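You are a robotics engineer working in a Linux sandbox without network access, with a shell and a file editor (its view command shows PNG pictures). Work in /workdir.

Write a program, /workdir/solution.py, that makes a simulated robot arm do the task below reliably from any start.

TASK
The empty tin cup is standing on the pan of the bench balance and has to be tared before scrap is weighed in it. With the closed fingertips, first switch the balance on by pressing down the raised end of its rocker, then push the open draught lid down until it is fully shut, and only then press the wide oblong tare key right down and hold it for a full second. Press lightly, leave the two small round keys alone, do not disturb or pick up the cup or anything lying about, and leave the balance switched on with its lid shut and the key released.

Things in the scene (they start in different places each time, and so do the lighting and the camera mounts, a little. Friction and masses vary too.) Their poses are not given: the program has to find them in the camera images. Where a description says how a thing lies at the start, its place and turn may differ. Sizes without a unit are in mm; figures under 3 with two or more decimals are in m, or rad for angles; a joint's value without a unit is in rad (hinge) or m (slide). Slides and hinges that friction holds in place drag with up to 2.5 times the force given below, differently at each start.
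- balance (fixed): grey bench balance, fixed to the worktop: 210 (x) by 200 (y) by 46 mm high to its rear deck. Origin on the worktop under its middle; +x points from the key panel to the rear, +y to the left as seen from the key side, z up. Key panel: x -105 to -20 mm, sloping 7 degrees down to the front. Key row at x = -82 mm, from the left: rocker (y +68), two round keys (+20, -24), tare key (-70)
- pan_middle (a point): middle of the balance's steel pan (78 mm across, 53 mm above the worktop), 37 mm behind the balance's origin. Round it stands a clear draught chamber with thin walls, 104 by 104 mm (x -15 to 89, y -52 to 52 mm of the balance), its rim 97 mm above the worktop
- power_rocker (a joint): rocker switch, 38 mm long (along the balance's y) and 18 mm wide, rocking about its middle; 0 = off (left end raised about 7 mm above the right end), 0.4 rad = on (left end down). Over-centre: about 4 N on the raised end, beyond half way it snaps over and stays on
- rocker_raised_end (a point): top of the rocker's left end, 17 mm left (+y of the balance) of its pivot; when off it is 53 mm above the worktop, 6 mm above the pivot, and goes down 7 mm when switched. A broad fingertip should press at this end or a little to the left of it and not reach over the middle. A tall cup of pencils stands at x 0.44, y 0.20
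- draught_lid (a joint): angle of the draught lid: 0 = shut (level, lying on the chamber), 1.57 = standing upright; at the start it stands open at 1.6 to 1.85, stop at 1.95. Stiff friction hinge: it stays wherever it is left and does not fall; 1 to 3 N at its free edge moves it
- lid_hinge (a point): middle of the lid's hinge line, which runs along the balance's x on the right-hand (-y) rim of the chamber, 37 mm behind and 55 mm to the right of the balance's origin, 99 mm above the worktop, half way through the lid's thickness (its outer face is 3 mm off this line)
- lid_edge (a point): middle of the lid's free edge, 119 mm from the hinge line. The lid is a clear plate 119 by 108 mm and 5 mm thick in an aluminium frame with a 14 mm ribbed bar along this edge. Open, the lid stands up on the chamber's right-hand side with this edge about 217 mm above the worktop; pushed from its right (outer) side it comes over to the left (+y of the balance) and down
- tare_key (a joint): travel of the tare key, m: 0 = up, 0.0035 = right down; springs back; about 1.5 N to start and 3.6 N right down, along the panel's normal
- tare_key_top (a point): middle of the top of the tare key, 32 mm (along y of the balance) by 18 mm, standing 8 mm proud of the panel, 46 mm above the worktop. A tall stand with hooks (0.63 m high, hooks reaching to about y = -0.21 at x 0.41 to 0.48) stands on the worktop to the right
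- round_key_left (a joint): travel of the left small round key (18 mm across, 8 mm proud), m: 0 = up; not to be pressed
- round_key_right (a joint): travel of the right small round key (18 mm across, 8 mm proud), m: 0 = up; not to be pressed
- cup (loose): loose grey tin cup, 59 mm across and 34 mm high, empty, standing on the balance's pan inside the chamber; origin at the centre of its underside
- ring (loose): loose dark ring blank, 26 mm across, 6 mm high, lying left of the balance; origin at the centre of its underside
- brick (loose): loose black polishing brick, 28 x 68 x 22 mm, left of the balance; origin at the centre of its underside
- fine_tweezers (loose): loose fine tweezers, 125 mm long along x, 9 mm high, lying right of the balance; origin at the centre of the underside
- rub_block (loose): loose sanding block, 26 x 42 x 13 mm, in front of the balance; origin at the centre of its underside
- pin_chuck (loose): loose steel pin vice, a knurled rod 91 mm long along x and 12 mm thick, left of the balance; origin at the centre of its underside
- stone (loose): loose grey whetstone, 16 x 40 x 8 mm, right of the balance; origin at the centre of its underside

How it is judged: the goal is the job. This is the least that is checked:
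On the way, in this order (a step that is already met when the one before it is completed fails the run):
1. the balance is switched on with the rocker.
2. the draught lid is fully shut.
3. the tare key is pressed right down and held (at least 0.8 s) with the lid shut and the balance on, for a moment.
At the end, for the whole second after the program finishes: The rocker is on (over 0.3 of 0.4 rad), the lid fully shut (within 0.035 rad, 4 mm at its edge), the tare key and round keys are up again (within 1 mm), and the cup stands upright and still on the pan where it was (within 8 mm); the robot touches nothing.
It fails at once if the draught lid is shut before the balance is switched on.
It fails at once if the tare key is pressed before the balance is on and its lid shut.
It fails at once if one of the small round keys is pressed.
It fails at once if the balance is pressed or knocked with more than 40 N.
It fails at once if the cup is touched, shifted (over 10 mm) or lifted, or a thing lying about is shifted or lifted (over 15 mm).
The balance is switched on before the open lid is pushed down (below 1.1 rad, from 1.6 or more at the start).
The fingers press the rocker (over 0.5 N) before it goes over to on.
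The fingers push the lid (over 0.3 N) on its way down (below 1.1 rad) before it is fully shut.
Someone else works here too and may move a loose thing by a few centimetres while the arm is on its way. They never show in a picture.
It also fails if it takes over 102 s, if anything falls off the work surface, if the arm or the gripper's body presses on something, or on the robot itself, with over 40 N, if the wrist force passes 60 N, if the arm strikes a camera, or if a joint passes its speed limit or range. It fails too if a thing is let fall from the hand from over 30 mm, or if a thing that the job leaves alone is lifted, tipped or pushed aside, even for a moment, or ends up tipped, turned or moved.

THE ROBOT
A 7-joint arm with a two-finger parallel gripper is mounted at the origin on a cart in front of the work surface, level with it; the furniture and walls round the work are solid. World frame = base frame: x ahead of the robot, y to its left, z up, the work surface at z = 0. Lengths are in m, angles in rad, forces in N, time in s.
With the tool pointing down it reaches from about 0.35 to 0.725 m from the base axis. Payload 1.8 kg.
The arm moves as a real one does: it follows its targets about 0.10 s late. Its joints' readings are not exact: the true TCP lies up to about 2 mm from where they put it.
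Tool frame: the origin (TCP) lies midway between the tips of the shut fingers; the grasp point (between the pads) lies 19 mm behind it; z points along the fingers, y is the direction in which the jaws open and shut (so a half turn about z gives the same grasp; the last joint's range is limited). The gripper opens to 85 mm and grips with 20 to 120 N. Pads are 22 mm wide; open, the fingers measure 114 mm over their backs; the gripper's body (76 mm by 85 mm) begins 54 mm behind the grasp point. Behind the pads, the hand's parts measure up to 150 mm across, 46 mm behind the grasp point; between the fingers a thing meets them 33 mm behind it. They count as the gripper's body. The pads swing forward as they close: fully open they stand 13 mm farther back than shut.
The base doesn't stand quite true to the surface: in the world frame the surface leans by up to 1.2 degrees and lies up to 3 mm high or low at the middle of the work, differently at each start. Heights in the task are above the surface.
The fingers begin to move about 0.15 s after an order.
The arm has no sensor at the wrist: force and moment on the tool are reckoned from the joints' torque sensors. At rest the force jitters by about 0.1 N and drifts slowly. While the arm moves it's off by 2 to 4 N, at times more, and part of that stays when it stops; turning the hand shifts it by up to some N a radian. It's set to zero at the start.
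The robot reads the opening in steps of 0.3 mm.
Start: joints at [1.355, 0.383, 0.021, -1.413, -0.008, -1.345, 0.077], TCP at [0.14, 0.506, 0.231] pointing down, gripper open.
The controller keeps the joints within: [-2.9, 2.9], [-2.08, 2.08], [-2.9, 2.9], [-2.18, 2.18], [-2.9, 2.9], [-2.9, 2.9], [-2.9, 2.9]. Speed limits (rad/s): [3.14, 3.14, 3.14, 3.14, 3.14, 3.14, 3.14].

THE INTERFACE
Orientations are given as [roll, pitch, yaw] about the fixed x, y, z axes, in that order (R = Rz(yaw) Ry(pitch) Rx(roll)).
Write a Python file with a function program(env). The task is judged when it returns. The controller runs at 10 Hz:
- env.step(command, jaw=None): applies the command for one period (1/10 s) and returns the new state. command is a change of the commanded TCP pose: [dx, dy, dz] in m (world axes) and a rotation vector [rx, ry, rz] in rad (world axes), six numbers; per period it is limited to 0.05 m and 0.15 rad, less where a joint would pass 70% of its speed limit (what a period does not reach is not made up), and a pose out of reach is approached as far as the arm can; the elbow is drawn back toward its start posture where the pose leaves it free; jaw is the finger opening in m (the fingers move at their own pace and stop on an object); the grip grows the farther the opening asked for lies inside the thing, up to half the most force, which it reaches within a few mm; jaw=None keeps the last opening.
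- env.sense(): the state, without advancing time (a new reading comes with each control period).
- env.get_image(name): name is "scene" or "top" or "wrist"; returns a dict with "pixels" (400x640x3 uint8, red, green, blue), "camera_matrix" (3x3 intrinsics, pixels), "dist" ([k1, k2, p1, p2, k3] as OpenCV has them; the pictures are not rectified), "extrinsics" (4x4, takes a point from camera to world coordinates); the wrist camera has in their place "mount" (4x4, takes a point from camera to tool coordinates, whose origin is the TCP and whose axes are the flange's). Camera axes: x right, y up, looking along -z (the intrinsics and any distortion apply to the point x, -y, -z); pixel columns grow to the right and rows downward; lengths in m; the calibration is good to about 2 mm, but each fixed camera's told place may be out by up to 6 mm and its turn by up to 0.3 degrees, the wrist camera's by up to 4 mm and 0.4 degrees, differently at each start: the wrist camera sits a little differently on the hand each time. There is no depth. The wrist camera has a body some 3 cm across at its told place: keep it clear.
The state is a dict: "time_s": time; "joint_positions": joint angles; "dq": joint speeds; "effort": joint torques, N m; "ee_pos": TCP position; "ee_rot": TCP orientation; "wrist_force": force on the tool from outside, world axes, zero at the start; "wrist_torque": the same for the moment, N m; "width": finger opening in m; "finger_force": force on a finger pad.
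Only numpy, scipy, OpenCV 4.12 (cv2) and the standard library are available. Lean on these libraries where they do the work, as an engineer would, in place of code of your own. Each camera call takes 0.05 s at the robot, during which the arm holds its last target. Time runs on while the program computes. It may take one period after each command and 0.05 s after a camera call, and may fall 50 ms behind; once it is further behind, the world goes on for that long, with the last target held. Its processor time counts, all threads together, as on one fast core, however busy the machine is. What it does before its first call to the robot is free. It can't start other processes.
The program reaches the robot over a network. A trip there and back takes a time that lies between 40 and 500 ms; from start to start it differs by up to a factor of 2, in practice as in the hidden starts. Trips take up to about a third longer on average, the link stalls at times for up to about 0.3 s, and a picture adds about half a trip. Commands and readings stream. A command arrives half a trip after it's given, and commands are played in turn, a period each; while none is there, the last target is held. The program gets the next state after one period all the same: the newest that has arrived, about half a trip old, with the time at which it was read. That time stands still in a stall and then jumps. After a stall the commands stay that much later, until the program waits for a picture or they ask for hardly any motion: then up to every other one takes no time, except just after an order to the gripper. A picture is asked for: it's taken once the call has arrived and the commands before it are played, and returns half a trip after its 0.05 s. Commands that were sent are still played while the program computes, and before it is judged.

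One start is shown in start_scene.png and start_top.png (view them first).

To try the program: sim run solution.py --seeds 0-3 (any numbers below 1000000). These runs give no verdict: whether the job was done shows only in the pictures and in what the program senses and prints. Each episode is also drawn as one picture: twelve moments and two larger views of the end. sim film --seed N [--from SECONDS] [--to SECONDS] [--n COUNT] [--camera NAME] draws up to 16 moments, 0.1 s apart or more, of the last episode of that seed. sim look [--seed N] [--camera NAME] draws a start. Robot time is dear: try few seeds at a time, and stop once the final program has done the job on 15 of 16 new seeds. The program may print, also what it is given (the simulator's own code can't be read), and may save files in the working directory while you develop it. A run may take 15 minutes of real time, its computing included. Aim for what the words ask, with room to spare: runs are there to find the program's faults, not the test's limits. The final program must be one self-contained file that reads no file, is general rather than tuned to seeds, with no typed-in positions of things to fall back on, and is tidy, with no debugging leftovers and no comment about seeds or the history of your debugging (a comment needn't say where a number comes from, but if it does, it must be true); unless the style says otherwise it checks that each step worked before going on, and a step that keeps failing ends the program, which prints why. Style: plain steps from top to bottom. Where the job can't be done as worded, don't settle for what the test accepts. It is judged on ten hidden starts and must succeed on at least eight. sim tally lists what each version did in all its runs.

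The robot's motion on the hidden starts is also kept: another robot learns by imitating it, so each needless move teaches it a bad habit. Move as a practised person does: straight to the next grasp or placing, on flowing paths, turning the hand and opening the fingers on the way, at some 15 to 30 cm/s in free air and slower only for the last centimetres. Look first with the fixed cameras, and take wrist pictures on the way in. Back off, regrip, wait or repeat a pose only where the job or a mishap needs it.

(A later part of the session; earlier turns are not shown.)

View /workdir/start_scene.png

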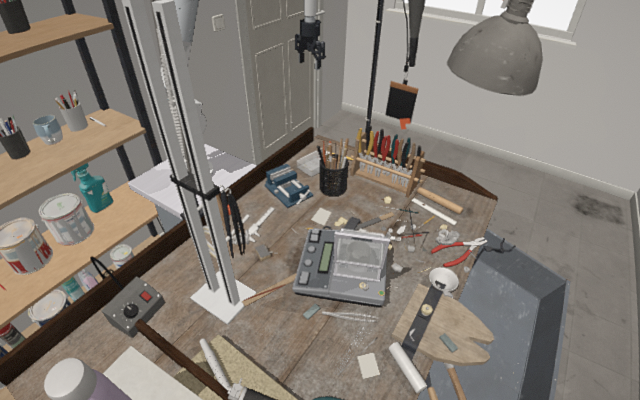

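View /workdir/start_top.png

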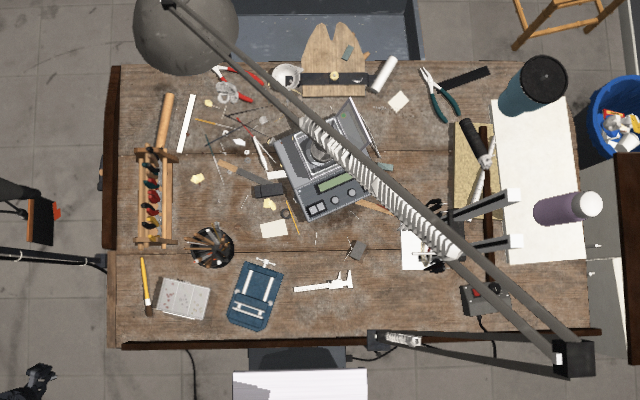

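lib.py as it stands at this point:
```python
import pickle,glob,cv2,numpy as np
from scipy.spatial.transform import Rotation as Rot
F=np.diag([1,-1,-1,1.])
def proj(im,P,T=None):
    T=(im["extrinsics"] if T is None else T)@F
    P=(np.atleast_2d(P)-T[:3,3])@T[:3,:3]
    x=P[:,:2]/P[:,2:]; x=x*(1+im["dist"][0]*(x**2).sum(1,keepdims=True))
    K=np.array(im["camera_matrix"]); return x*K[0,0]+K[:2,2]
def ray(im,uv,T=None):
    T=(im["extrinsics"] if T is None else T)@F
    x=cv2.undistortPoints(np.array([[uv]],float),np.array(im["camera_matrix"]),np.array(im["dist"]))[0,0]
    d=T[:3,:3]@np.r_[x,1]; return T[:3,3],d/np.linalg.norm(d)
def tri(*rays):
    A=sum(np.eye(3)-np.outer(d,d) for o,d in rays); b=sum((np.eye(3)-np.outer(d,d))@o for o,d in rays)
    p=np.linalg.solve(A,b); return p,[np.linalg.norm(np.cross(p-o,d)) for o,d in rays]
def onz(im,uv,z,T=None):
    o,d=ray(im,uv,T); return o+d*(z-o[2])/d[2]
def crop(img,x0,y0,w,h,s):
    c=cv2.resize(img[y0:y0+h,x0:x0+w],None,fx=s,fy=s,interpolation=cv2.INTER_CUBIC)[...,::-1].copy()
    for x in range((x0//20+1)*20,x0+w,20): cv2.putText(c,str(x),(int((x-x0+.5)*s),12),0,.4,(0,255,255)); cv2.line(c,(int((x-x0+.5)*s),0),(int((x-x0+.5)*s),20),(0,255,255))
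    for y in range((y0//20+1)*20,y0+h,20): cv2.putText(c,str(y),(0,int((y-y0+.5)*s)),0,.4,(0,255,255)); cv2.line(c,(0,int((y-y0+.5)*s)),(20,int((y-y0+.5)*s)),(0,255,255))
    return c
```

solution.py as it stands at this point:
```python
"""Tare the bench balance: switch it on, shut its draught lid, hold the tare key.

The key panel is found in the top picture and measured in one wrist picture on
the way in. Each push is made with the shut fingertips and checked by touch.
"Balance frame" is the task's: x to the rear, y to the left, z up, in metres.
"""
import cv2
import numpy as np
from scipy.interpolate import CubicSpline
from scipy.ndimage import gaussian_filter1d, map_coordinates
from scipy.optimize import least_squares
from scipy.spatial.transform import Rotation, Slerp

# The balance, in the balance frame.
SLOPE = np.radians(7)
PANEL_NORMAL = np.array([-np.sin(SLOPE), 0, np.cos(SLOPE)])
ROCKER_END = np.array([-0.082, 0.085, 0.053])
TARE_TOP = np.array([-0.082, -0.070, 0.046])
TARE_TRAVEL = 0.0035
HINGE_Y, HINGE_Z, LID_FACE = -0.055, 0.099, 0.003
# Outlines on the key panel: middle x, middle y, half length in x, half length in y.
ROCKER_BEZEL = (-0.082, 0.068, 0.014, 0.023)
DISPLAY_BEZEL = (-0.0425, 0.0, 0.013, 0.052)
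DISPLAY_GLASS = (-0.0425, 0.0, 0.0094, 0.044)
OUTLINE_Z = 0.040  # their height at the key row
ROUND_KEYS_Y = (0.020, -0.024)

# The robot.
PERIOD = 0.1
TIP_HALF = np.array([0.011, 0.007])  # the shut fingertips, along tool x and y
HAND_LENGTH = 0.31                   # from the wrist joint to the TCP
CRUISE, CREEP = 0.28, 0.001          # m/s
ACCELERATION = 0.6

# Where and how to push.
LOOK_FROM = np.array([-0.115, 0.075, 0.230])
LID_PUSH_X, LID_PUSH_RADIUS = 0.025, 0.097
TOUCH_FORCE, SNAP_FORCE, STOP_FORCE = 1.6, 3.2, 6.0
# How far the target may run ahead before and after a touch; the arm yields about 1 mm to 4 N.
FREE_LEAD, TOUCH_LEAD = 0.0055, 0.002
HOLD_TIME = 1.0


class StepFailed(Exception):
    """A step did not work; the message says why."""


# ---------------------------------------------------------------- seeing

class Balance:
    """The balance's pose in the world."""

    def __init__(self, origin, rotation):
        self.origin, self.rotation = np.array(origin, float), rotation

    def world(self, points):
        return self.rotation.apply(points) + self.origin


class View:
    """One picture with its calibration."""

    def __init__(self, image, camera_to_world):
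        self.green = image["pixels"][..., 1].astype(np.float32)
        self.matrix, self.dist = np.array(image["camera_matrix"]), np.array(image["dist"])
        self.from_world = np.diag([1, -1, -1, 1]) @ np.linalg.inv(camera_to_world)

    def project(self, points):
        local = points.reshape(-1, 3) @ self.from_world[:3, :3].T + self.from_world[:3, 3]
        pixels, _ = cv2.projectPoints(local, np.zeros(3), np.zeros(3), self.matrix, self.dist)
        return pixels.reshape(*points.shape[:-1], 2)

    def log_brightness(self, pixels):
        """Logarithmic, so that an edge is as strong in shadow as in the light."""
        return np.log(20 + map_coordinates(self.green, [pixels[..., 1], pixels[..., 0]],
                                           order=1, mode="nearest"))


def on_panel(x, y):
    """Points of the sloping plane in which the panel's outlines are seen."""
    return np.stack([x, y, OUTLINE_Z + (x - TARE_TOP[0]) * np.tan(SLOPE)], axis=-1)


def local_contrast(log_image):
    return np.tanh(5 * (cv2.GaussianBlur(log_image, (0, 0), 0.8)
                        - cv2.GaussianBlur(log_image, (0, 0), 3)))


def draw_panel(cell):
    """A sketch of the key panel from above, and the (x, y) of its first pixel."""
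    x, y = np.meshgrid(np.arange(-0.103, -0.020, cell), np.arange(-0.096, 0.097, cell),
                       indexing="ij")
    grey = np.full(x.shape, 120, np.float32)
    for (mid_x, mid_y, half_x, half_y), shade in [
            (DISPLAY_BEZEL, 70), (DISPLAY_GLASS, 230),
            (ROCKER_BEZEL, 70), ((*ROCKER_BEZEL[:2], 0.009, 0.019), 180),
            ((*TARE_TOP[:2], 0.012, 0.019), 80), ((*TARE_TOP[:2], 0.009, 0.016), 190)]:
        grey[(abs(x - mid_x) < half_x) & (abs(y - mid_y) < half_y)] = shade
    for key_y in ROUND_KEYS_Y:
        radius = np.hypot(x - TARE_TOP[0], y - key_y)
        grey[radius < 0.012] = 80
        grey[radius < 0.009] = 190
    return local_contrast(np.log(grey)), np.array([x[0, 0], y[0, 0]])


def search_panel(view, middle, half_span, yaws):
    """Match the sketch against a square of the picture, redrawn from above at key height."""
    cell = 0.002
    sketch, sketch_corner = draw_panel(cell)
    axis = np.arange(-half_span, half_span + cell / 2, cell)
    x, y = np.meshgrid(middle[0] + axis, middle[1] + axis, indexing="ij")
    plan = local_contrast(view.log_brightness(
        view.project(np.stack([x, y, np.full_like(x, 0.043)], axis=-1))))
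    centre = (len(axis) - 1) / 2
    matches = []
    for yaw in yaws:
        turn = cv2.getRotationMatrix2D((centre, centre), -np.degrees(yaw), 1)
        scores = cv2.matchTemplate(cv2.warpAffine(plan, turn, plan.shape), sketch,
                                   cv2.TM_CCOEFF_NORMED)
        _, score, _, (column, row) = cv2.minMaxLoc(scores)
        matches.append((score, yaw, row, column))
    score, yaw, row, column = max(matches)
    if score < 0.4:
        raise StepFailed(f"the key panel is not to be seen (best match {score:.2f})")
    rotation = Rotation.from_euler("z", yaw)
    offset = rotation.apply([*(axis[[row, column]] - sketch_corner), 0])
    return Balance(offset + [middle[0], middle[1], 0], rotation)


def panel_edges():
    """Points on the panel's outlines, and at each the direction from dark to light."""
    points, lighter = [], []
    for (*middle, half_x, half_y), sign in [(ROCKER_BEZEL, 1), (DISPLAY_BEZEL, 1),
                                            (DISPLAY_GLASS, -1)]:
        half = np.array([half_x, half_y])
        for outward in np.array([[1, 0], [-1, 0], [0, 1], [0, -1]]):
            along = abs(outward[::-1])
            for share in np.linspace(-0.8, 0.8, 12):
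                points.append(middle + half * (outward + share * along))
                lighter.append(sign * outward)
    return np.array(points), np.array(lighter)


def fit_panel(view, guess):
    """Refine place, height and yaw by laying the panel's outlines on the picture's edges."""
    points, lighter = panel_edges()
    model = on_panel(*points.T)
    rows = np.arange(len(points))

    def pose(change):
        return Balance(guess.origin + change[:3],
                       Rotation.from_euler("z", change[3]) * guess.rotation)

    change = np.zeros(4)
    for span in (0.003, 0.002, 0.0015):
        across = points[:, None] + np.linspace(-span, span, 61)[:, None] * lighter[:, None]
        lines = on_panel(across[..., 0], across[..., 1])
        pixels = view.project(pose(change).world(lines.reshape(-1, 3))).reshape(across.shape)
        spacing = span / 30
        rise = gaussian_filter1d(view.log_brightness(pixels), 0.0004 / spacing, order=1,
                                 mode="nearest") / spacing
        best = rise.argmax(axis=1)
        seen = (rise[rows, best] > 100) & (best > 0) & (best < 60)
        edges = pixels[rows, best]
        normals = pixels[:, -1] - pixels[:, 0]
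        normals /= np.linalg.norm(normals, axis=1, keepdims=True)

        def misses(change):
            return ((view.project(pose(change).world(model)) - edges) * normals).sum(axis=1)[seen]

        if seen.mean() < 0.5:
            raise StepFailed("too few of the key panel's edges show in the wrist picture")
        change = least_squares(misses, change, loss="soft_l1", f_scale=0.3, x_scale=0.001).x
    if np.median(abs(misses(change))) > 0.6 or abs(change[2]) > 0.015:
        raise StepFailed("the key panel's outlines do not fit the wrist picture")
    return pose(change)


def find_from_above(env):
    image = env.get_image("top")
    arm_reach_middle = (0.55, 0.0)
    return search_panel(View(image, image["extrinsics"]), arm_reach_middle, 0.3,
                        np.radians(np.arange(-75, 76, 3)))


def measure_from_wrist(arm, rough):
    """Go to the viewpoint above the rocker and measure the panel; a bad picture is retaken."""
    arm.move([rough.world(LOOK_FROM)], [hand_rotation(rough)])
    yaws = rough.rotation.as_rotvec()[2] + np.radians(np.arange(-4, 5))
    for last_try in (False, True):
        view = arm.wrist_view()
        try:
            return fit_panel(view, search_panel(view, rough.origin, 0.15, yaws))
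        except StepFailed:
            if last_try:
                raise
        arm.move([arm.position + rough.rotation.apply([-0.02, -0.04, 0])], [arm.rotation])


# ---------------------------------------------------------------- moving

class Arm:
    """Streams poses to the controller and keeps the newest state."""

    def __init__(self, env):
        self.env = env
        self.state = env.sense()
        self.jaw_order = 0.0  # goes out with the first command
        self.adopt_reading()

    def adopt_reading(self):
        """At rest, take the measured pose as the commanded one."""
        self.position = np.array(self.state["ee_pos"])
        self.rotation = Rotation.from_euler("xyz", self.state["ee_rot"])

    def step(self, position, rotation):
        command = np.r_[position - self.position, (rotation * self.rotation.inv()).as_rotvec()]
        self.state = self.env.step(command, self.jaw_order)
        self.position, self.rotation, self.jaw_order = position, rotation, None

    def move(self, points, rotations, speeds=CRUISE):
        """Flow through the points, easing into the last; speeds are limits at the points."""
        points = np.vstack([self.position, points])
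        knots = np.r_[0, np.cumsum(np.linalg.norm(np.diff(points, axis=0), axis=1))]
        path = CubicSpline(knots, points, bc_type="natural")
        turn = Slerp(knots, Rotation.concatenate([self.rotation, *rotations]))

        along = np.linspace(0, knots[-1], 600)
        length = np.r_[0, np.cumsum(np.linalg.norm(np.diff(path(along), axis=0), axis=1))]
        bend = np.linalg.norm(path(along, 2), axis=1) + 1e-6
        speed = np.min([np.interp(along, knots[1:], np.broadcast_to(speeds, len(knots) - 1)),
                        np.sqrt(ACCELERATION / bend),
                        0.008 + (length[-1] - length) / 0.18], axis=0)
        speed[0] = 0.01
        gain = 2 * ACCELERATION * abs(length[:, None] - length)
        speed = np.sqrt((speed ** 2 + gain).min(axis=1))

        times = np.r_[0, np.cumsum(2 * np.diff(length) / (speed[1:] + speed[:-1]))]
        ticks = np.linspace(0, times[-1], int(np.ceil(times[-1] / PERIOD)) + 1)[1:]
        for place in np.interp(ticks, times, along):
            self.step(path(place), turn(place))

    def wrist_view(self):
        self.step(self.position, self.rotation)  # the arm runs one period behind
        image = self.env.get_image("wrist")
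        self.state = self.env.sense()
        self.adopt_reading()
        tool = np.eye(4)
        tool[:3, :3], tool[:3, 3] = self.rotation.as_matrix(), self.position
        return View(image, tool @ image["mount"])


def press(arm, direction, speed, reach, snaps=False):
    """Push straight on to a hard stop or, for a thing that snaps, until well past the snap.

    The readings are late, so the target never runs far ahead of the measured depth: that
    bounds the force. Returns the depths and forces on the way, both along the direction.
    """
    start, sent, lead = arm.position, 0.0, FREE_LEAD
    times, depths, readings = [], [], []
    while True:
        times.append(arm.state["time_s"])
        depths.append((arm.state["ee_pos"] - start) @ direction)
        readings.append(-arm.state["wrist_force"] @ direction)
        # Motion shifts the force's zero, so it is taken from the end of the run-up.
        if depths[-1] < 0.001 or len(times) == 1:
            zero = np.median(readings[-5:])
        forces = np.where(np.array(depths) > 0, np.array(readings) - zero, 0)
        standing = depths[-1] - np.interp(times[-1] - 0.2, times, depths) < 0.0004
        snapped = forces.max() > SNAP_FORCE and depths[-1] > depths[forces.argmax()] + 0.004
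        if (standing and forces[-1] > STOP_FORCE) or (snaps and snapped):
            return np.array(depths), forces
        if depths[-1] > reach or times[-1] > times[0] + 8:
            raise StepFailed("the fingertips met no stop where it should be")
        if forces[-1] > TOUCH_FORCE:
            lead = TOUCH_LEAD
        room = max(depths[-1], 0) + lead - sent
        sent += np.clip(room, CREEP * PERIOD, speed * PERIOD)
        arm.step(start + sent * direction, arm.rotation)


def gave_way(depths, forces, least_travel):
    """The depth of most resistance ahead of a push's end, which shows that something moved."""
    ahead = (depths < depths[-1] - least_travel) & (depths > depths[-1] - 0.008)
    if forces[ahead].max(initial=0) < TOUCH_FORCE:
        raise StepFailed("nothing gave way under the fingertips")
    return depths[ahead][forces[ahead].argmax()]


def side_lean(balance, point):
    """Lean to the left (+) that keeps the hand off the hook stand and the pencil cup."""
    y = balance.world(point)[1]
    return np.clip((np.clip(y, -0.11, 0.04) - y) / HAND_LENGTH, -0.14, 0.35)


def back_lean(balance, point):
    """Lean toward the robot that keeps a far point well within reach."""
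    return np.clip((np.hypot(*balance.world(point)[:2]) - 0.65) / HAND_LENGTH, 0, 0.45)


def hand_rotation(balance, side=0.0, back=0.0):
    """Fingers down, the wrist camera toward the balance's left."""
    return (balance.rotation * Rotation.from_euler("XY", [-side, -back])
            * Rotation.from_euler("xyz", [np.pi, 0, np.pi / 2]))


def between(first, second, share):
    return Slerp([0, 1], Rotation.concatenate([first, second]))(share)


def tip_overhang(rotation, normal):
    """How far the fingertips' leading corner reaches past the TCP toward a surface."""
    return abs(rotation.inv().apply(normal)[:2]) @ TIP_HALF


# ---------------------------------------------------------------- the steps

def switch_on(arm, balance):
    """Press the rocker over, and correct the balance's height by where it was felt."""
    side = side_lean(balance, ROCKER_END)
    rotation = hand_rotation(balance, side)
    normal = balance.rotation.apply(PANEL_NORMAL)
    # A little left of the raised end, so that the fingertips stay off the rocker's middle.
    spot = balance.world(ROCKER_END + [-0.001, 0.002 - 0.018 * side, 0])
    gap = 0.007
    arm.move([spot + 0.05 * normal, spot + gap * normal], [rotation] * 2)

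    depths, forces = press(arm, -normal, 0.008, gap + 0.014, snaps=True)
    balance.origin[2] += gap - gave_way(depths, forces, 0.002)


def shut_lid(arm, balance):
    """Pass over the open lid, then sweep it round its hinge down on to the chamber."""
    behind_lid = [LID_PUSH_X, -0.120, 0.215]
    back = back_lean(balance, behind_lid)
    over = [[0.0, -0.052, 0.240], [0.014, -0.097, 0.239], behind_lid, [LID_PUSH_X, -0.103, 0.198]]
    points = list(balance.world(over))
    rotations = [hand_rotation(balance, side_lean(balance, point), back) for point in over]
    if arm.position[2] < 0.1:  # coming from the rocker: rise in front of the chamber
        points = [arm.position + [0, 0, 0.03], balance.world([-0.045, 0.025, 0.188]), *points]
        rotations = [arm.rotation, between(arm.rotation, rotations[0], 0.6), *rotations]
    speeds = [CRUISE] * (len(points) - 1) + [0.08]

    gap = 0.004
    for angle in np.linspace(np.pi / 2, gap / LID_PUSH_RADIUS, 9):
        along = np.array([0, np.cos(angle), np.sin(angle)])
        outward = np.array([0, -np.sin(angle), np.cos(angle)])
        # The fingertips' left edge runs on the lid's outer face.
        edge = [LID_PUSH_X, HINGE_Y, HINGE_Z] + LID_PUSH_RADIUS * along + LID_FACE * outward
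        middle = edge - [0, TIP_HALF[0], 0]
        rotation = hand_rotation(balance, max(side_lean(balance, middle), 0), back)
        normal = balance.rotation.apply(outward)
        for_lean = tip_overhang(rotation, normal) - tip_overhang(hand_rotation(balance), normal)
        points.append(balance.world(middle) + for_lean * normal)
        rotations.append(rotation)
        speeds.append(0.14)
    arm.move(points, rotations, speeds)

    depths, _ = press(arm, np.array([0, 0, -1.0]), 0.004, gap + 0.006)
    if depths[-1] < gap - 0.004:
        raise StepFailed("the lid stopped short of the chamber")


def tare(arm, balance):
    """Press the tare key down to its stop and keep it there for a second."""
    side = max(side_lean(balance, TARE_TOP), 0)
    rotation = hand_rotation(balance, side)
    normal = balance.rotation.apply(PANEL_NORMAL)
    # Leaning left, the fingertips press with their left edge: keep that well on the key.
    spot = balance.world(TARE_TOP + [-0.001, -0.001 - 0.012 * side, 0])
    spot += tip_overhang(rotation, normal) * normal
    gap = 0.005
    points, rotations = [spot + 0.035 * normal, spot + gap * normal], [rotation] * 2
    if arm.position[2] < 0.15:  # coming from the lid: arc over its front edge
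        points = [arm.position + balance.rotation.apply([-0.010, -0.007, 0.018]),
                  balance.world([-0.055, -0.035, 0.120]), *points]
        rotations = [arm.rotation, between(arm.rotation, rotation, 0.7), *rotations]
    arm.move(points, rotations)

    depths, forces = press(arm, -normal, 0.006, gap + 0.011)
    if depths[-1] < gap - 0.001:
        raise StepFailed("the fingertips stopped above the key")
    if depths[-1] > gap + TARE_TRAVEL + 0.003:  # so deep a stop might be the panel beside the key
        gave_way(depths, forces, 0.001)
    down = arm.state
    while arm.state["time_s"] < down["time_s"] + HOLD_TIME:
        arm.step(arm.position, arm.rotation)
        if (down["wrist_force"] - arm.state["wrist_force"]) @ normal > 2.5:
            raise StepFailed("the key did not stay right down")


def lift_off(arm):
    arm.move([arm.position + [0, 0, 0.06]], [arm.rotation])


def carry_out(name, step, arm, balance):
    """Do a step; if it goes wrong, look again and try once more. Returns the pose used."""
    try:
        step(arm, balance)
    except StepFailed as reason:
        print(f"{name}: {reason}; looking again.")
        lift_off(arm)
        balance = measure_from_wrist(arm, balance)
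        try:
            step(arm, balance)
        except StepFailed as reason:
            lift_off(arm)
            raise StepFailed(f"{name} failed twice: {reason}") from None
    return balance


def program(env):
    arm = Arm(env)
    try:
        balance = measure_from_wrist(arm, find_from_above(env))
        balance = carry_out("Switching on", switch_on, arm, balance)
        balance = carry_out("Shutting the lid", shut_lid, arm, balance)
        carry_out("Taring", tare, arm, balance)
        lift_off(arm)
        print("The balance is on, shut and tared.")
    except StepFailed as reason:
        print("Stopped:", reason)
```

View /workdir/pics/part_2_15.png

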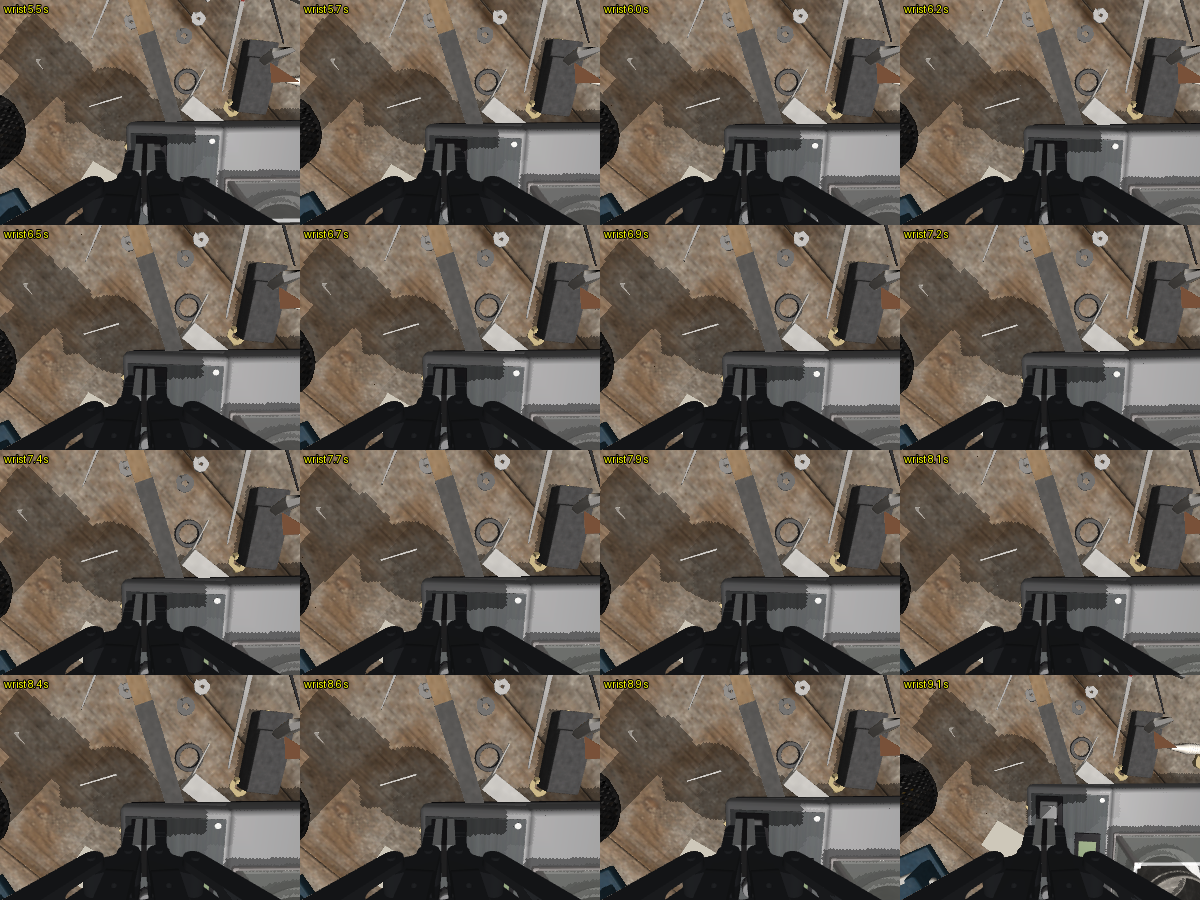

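```bash
cd /workdir; python3 - <<'E'
s=open('solution.py').read()
def rep(a,b):
    global s
    assert s.count(a)==1,a
    s=s.replace(a,b)
rep("[-0.001, 0.002 - 0.018 * side, 0]","[-0.001, 0.005, 0]")
rep('''    side = side_lean(balance, ROCKER_END)
    rotation = hand_rotation(balance, side)
''','''    rotation = hand_rotation(balance, side_lean(balance, ROCKER_END))
''')
rep('''        if depths[-1] < 0.001 or len(times) == 1:
            zero = np.median(readings[-5:])
        forces = np.where(np.array(depths) > 0, np.array(readings) - zero, 0)
''','''        if len(times) == 1 or (depths[-1] < 0.001 and len(times) <= 11):
            run_up, zero = len(times), np.median(readings[-5:])
        forces = np.array(readings) - zero
        forces[:run_up] = 0
''')
rep("    gap = 0.004\n","    gap = 0.005\n")
open('solution.py','w').write(s)
E
cat solution.py hook.py > dev.py
cat > fault.py <<'E'

_so,_sl,_ta,_lo=switch_on,shut_lid,tare,lift_off; _n=set()
def switch_on(a,b):
    if 1 not in _n: _n.add(1); b=Balance(b.world([-.035,0,0]),b.rotation)
    _so(a,b)
def shut_lid(a,b):
    _sl(a,b)
    if 2 not in _n: _n.add(2); raise StepFailed("injected")
def tare(a,b):
    if 3 not in _n: _n.add(3); b=Balance(b.world([-.035,0,0]),b.rotation)
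    _ta(a,b)
    _lo(a); a.move([b.world([-.1,0,.15])],[hand_rotation(b)])
    a.move([b.world([-.13,.02,.10])],[hand_rotation(b,0,.7)]); a.wrist_view()
E
cat dev.py fault.py > devf.py; sim run devf.py --seeds 21
```

```text
seed 21: ran (49.83 s, 0.12 s of it while the program computed)
  peaks (forces smoothed over 0.04 s; joint_speed as a share of its limit): {'wrist_N': 11.11, 'joint_speed': 0.69}
  printed:
    pose [ 0.6549 -0.0675  0.0027] [0.  0.  1.2]
    Switching on: the fingertips met no stop where it should be; looking again.
    pose [ 0.6543 -0.0676  0.0035] [0.  0.  1.3]
    press t 13.2-15.3 stop 13.4 force -0.5
      gave way at 9.0, 4.0 N
    press t 19.0-21.5 stop 6.4 force 6.7
    Shutting the lid: injected; looking again.
    pose [ 0.6543 -0.0666  0.0033] [0.  0.  1.5]
    press t 27.7-30.6 stop 8.2 force 6.3
    Taring: the fingertips met no stop where it should be; looking again.
    pose [ 0.6542 -0.0674  0.0033] [0.  0.  1.3]
    press t 40.2-42.5 stop 9.7 force 7.3
    The balance is on, shut and tared.
    z after 0.0033
    data/r1799218384124982525.pkl
seed 21 drawn, picture: /workdir/pics/film_33_21.png
1 run
```

```bash
cd /workdir; python3 - <<'E'
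from lib import *
log,ims,P,B=pickle.load(open("data/r1799218384124982525.pkl","rb"))
cv2.imwrite("o.png",np.vstack([np.hstack([crop(ims[i][1]["pixels"],300,120,128,128,5) for i in (1,3)]),crop(ims[-1][1]["pixels"],0,0,640,400,2)]))
E
```

View /workdir/o.png

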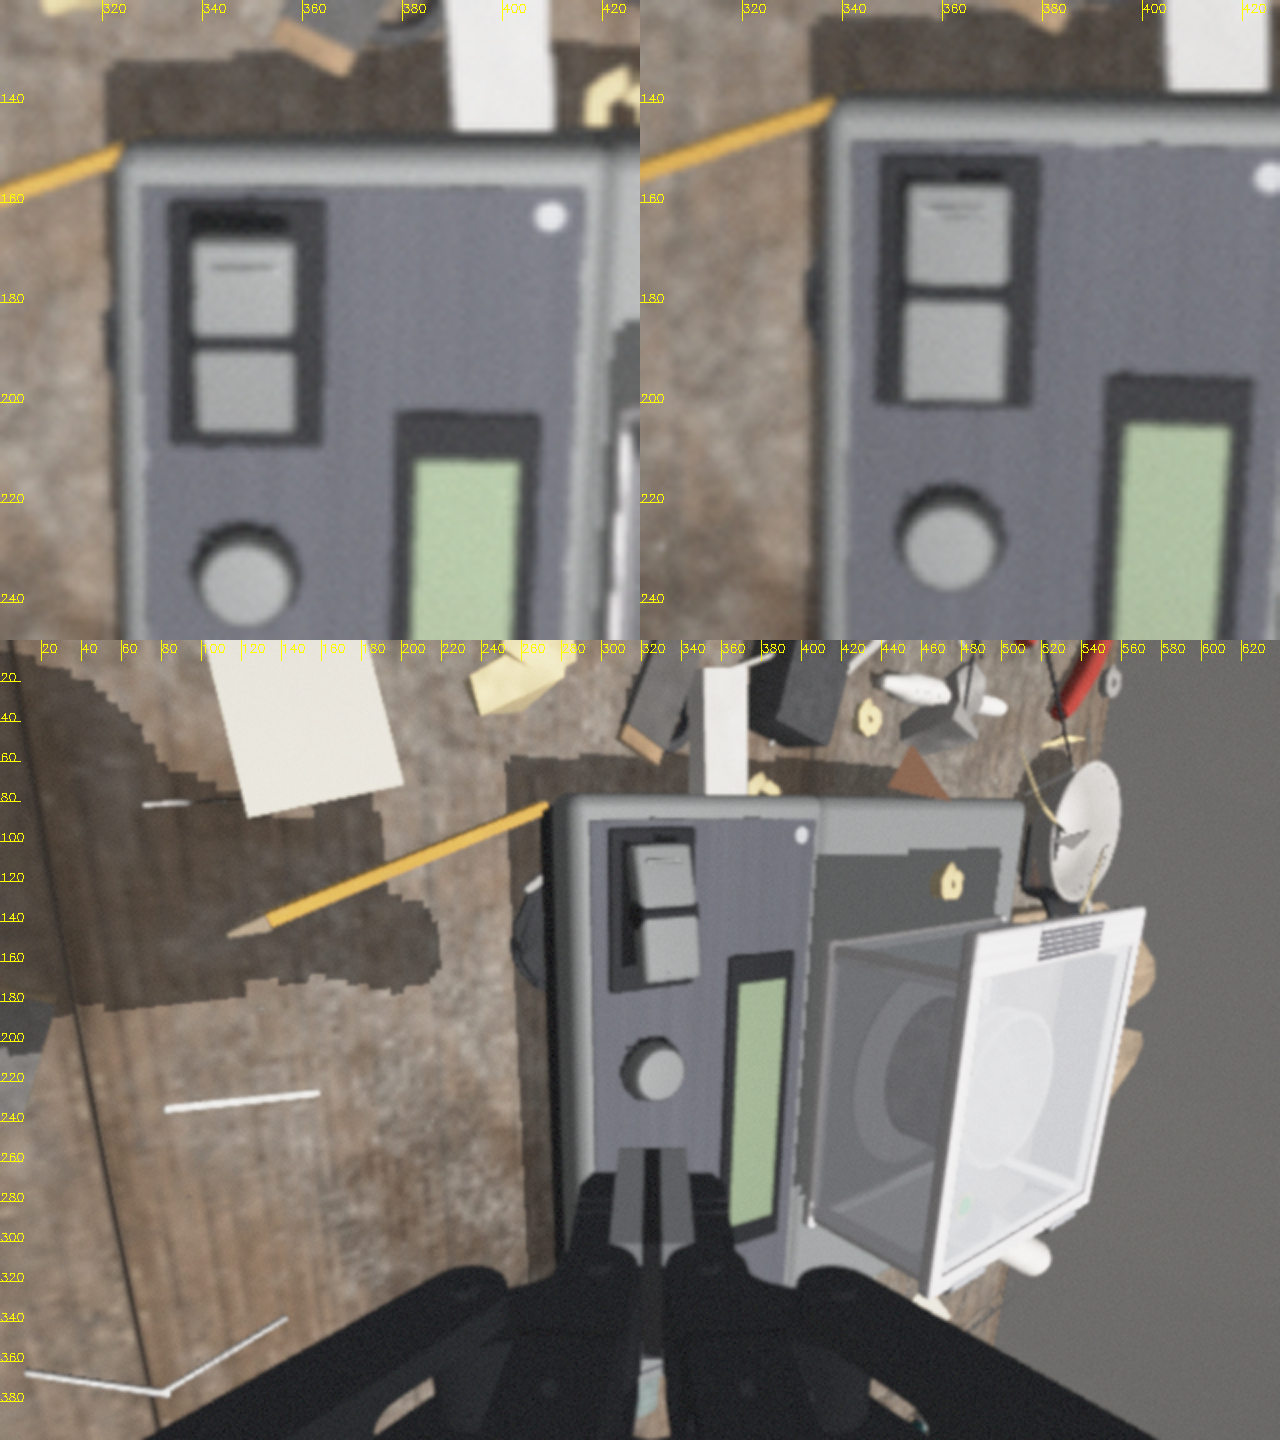

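```bash
cd /workdir; sed -n '1,40p;160,400p' solution.py; awk 'length>100' solution.py
```

```bash
cd /workdir; sim run solution.py --seeds 100-107
```

```text
"""Tare the bench balance: switch it on, shut its draught lid, hold the tare key.

The key panel is found in the top picture and measured in one wrist picture on
the way in. Each push is made with the shut fingertips and checked by touch.
"Balance frame" is the task's: x to the rear, y to the left, z up, in metres.
"""
import cv2
import numpy as np
from scipy.interpolate import CubicSpline
from scipy.ndimage import gaussian_filter1d, map_coordinates
from scipy.optimize import least_squares
from scipy.spatial.transform import Rotation, Slerp

# The balance, in the balance frame.
SLOPE = np.radians(7)
PANEL_NORMAL = np.array([-np.sin(SLOPE), 0, np.cos(SLOPE)])
ROCKER_END = np.array([-0.082, 0.085, 0.053])
TARE_TOP = np.array([-0.082, -0.070, 0.046])
TARE_TRAVEL = 0.0035
HINGE_Y, HINGE_Z, LID_FACE = -0.055, 0.099, 0.003
# Outlines on the key panel: middle x, middle y, half length in x, half length in y.
ROCKER_BEZEL = (-0.082, 0.068, 0.014, 0.023)
DISPLAY_BEZEL = (-0.0425, 0.0, 0.013, 0.052)
DISPLAY_GLASS = (-0.0425, 0.0, 0.0094, 0.044)
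OUTLINE_Z = 0.040  # their height at the key row
ROUND_KEYS_Y = (0.020, -0.024)

# The robot.
PERIOD = 0.1
TIP_HALF = np.array([0.011, 0.007])  # the shut fingertips, along tool x and y
HAND_LENGTH = 0.31                   # from the wrist joint to the TCP
CRUISE, CREEP = 0.28, 0.001          # m/s
ACCELERATION = 0.6

# Where and how to push.
LOOK_FROM = np.array([-0.115, 0.075, 0.230])
LID_PUSH_X, LID_PUSH_RADIUS = 0.025, 0.097
TOUCH_FORCE, SNAP_FORCE, STOP_FORCE = 1.6, 3.2, 6.0
# How far the target may run ahead before and after a touch; the arm yields about 1 mm to 4 N.
FREE_LEAD, TOUCH_LEAD = 0.0055, 0.002
        rise = gaussian_filter1d(view.log_brightness(pixels), 0.0004 / spacing, order=1,
                                 mode="nearest") / spacing
        best = rise.argmax(axis=1)
        seen = (rise[rows, best] > 100) & (best > 0) & (best < 60)
        edges = pixels[rows, best]
        normals = pixels[:, -1] - pixels[:, 0]
        normals /= np.linalg.norm(normals, axis=1, keepdims=True)

        def misses(change):
            return ((view.project(pose(change).world(model)) - edges) * normals).sum(axis=1)[seen]

        if seen.mean() < 0.5:
            raise StepFailed("too few of the key panel's edges show in the wrist picture")
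        change = least_squares(misses, change, loss="soft_l1", f_scale=0.3, x_scale=0.001).x
    if np.median(abs(misses(change))) > 0.6 or abs(change[2]) > 0.015:
        raise StepFailed("the key panel's outlines do not fit the wrist picture")
    return pose(change)


def find_from_above(env):
    image = env.get_image("top")
    arm_reach_middle = (0.55, 0.0)
    return search_panel(View(image, image["extrinsics"]), arm_reach_middle, 0.3,
                        np.radians(np.arange(-75, 76, 3)))


def measure_from_wrist(arm, rough):
    """Go to the viewpoint above the rocker and measure the panel; a bad picture is retaken."""
    arm.move([rough.world(LOOK_FROM)], [hand_rotation(rough)])
    yaws = rough.rotation.as_rotvec()[2] + np.radians(np.arange(-4, 5))
    for last_try in (False, True):
        view = arm.wrist_view()
        try:
            return fit_panel(view, search_panel(view, rough.origin, 0.15, yaws))
        except StepFailed:
            if last_try:
                raise
        arm.move([arm.position + rough.rotation.apply([-0.02, -0.04, 0])], [arm.rotation])


# ---------------------------------------------------------------- moving

class Arm:
    """Streams poses to the controller and keeps the newest state."""

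    def __init__(self, env):
        self.env = env
        self.state = env.sense()
        self.jaw_order = 0.0  # goes out with the first command
        self.adopt_reading()

    def adopt_reading(self):
        """At rest, take the measured pose as the commanded one."""
        self.position = np.array(self.state["ee_pos"])
        self.rotation = Rotation.from_euler("xyz", self.state["ee_rot"])

    def step(self, position, rotation):
        command = np.r_[position - self.position, (rotation * self.rotation.inv()).as_rotvec()]
        self.state = self.env.step(command, self.jaw_order)
        self.position, self.rotation, self.jaw_order = position, rotation, None

    def move(self, points, rotations, speeds=CRUISE):
        """Flow through the points, easing into the last; speeds are limits at the points."""
        points = np.vstack([self.position, points])
        knots = np.r_[0, np.cumsum(np.linalg.norm(np.diff(points, axis=0), axis=1))]
        path = CubicSpline(knots, points, bc_type="natural")
        turn = Slerp(knots, Rotation.concatenate([self.rotation, *rotations]))

        along = np.linspace(0, knots[-1], 600)
        length = np.r_[0, np.cumsum(np.linalg.norm(np.diff(path(along), axis=0), axis=1))]
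        bend = np.linalg.norm(path(along, 2), axis=1) + 1e-6
        speed = np.min([np.interp(along, knots[1:], np.broadcast_to(speeds, len(knots) - 1)),
                        np.sqrt(ACCELERATION / bend),
                        0.008 + (length[-1] - length) / 0.18], axis=0)
        speed[0] = 0.01
        gain = 2 * ACCELERATION * abs(length[:, None] - length)
        speed = np.sqrt((speed ** 2 + gain).min(axis=1))

        times = np.r_[0, np.cumsum(2 * np.diff(length) / (speed[1:] + speed[:-1]))]
        ticks = np.linspace(0, times[-1], int(np.ceil(times[-1] / PERIOD)) + 1)[1:]
        for place in np.interp(ticks, times, along):
            self.step(path(place), turn(place))

    def wrist_view(self):
        self.step(self.position, self.rotation)  # the arm runs one period behind
        image = self.env.get_image("wrist")
        self.state = self.env.sense()
        self.adopt_reading()
        tool = np.eye(4)
        tool[:3, :3], tool[:3, 3] = self.rotation.as_matrix(), self.position
        return View(image, tool @ image["mount"])


def press(arm, direction, speed, reach, snaps=False):
    """Push straight on to a hard stop or, for a thing that snaps, until well past the snap.

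    The readings are late, so the target never runs far ahead of the measured depth: that
    bounds the force. Returns the depths and forces on the way, both along the direction.
    """
    start, sent, lead = arm.position, 0.0, FREE_LEAD
    times, depths, readings = [], [], []
    while True:
        times.append(arm.state["time_s"])
        depths.append((arm.state["ee_pos"] - start) @ direction)
        readings.append(-arm.state["wrist_force"] @ direction)
        # Motion shifts the force's zero, so it is taken from the end of the run-up.
        if len(times) == 1 or (depths[-1] < 0.001 and len(times) <= 11):
            run_up, zero = len(times), np.median(readings[-5:])
        forces = np.array(readings) - zero
        forces[:run_up] = 0
        standing = depths[-1] - np.interp(times[-1] - 0.2, times, depths) < 0.0004
        snapped = forces.max() > SNAP_FORCE and depths[-1] > depths[forces.argmax()] + 0.004
        if (standing and forces[-1] > STOP_FORCE) or (snaps and snapped):
            return np.array(depths), forces
        if depths[-1] > reach or times[-1] > times[0] + 8:
            raise StepFailed("the fingertips met no stop where it should be")
        if forces[-1] > TOUCH_FORCE:
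            lead = TOUCH_LEAD
        room = max(depths[-1], 0) + lead - sent
        sent += np.clip(room, CREEP * PERIOD, speed * PERIOD)
        arm.step(start + sent * direction, arm.rotation)


def gave_way(depths, forces, least_travel):
    """The depth of most resistance ahead of a push's end, which shows that something moved."""
    ahead = (depths < depths[-1] - least_travel) & (depths > depths[-1] - 0.008)
    if forces[ahead].max(initial=0) < TOUCH_FORCE:
        raise StepFailed("nothing gave way under the fingertips")
    return depths[ahead][forces[ahead].argmax()]


def side_lean(balance, point):
    """Lean to the left (+) that keeps the hand off the hook stand and the pencil cup."""
    y = balance.world(point)[1]
    return np.clip((np.clip(y, -0.11, 0.04) - y) / HAND_LENGTH, -0.14, 0.35)


def back_lean(balance, point):
    """Lean toward the robot that keeps a far point well within reach."""
    return np.clip((np.hypot(*balance.world(point)[:2]) - 0.65) / HAND_LENGTH, 0, 0.45)


def hand_rotation(balance, side=0.0, back=0.0):
    """Fingers down, the wrist camera toward the balance's left."""
    return (balance.rotation * Rotation.from_euler("XY", [-side, -back])
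            * Rotation.from_euler("xyz", [np.pi, 0, np.pi / 2]))


def between(first, second, share):
    return Slerp([0, 1], Rotation.concatenate([first, second]))(share)


def tip_overhang(rotation, normal):
    """How far the fingertips' leading corner reaches past the TCP toward a surface."""
    return abs(rotation.inv().apply(normal)[:2]) @ TIP_HALF


# ---------------------------------------------------------------- the steps

def switch_on(arm, balance):
    """Press the rocker over, and correct the balance's height by where it was felt."""
    rotation = hand_rotation(balance, side_lean(balance, ROCKER_END))
    normal = balance.rotation.apply(PANEL_NORMAL)
    # A little left of the raised end, so that the fingertips stay off the rocker's middle.
    spot = balance.world(ROCKER_END + [-0.001, 0.005, 0])
    gap = 0.007
    arm.move([spot + 0.05 * normal, spot + gap * normal], [rotation] * 2)

    depths, forces = press(arm, -normal, 0.008, gap + 0.014, snaps=True)
    balance.origin[2] += gap - gave_way(depths, forces, 0.002)


def shut_lid(arm, balance):
    """Pass over the open lid, then sweep it round its hinge down on to the chamber."""
    behind_lid = [LID_PUSH_X, -0.120, 0.215]
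    back = back_lean(balance, behind_lid)
    over = [[0.0, -0.052, 0.240], [0.014, -0.097, 0.239], behind_lid, [LID_PUSH_X, -0.103, 0.198]]
    points = list(balance.world(over))
    rotations = [hand_rotation(balance, side_lean(balance, point), back) for point in over]
    if arm.position[2] < 0.1:  # coming from the rocker: rise in front of the chamber
        points = [arm.position + [0, 0, 0.03], balance.world([-0.045, 0.025, 0.188]), *points]
        rotations = [arm.rotation, between(arm.rotation, rotations[0], 0.6), *rotations]
    speeds = [CRUISE] * (len(points) - 1) + [0.08]

    gap = 0.005
    for angle in np.linspace(np.pi / 2, gap / LID_PUSH_RADIUS, 9):
        along = np.array([0, np.cos(angle), np.sin(angle)])
        outward = np.array([0, -np.sin(angle), np.cos(angle)])
        # The fingertips' left edge runs on the lid's outer face.
        edge = [LID_PUSH_X, HINGE_Y, HINGE_Z] + LID_PUSH_RADIUS * along + LID_FACE * outward
        middle = edge - [0, TIP_HALF[0], 0]
        rotation = hand_rotation(balance, max(side_lean(balance, middle), 0), back)
        normal = balance.rotation.apply(outward)
        for_lean = tip_overhang(rotation, normal) - tip_overhang(hand_rotation(balance), normal)
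        points.append(balance.world(middle) + for_lean * normal)
        rotations.append(rotation)
        speeds.append(0.14)
    arm.move(points, rotations, speeds)

    depths, _ = press(arm, np.array([0, 0, -1.0]), 0.004, gap + 0.006)
    if depths[-1] < gap - 0.004:
        raise StepFailed("the lid stopped short of the chamber")


def tare(arm, balance):
    """Press the tare key down to its stop and keep it there for a second."""
    side = max(side_lean(balance, TARE_TOP), 0)
    rotation = hand_rotation(balance, side)
    normal = balance.rotation.apply(PANEL_NORMAL)
    # Leaning left, the fingertips press with their left edge: keep that well on the key.
    spot = balance.world(TARE_TOP + [-0.001, -0.001 - 0.012 * side, 0])
    spot += tip_overhang(rotation, normal) * normal
    gap = 0.005
    points, rotations = [spot + 0.035 * normal, spot + gap * normal], [rotation] * 2
    if arm.position[2] < 0.15:  # coming from the lid: arc over its front edge
        points = [arm.position + balance.rotation.apply([-0.010, -0.007, 0.018]),
                  balance.world([-0.055, -0.035, 0.120]), *points]
        rotations = [arm.rotation, between(arm.rotation, rotation, 0.7), *rotations]
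    arm.move(points, rotations)

    depths, forces = press(arm, -normal, 0.006, gap + 0.011)
    if depths[-1] < gap - 0.001:
        raise StepFailed("the fingertips stopped above the key")
    if depths[-1] > gap + TARE_TRAVEL + 0.003:  # so deep a stop might be the panel beside the key
        gave_way(depths, forces, 0.001)
    down = arm.state
    while arm.state["time_s"] < down["time_s"] + HOLD_TIME:
        arm.step(arm.position, arm.rotation)
        if (down["wrist_force"] - arm.state["wrist_force"]) @ normal > 2.5:
            raise StepFailed("the key did not stay right down")


def lift_off(arm):
    arm.move([arm.position + [0, 0, 0.06]], [arm.rotation])


def carry_out(name, step, arm, balance):
    """Do a step; if it goes wrong, look again and try once more. Returns the pose used."""
    try:
        step(arm, balance)
    except StepFailed as reason:
```

```text
seed 100: ran (23.68 s, 1.01 s of it while the program computed)
  peaks (forces smoothed over 0.04 s; joint_speed as a share of its limit): {'wrist_N': 13.91, 'joint_speed': 0.31}
  printed:
    The balance is on, shut and tared.
seed 101: ran (22.81 s, 1.26 s of it while the program computed)
  peaks (forces smoothed over 0.04 s; joint_speed as a share of its limit): {'wrist_N': 16.11, 'joint_speed': 0.28}
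  printed:
    The balance is on, shut and tared.
seed 102: ran (19.98 s, 0.12 s of it while the program computed)
  peaks (forces smoothed over 0.04 s; joint_speed as a share of its limit): {'wrist_N': 11.62, 'joint_speed': 0.32}
  printed:
    The balance is on, shut and tared.
seed 103: ran (22.11 s, 0.41 s of it while the program computed)
  peaks (forces smoothed over 0.04 s; joint_speed as a share of its limit): {'wrist_N': 11.89, 'joint_speed': 0.27}
  printed:
    The balance is on, shut and tared.
seed 104: ran (22.16 s, 0.13 s of it while the program computed)
  peaks (forces smoothed over 0.04 s; joint_speed as a share of its limit): {'wrist_N': 12.85, 'joint_speed': 0.25}
  printed:
    The balance is on, shut and tared.
seed 105: ran (21.98 s, 0.29 s of it while the program computed)
  peaks (forces smoothed over 0.04 s; joint_speed as a share of its limit): {'wrist_N': 14.61, 'joint_speed': 0.32}
  printed:
    The balance is on, shut and tared.
seed 106: ran (22.52 s, 0.33 s of it while the program computed)
  peaks (forces smoothed over 0.04 s; joint_speed as a share of its limit): {'wrist_N': 13.83, 'joint_speed': 0.31}
  printed:
    The balance is on, shut and tared.
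seed 107: ran (21.2 s, 0.28 s of it while the program computed)
  peaks (forces smoothed over 0.04 s; joint_speed as a share of its limit): {'wrist_N': 13.93, 'joint_speed': 0.3}
  printed:
    The balance is on, shut and tared.
seed 100 drawn, picture: /workdir/pics/film_41_100.png
seed 101 drawn, picture: /workdir/pics/film_41_101.png
seed 102 drawn, picture: /workdir/pics/film_41_102.png
seed 103 drawn, picture: /workdir/pics/film_41_103.png
seed 104 drawn, picture: /workdir/pics/film_41_104.png
seed 105 drawn, picture: /workdir/pics/film_41_105.png
seed 106 drawn, picture: /workdir/pics/film_41_106.png
seed 107 drawn, picture: /workdir/pics/film_41_107.png
8 run
```

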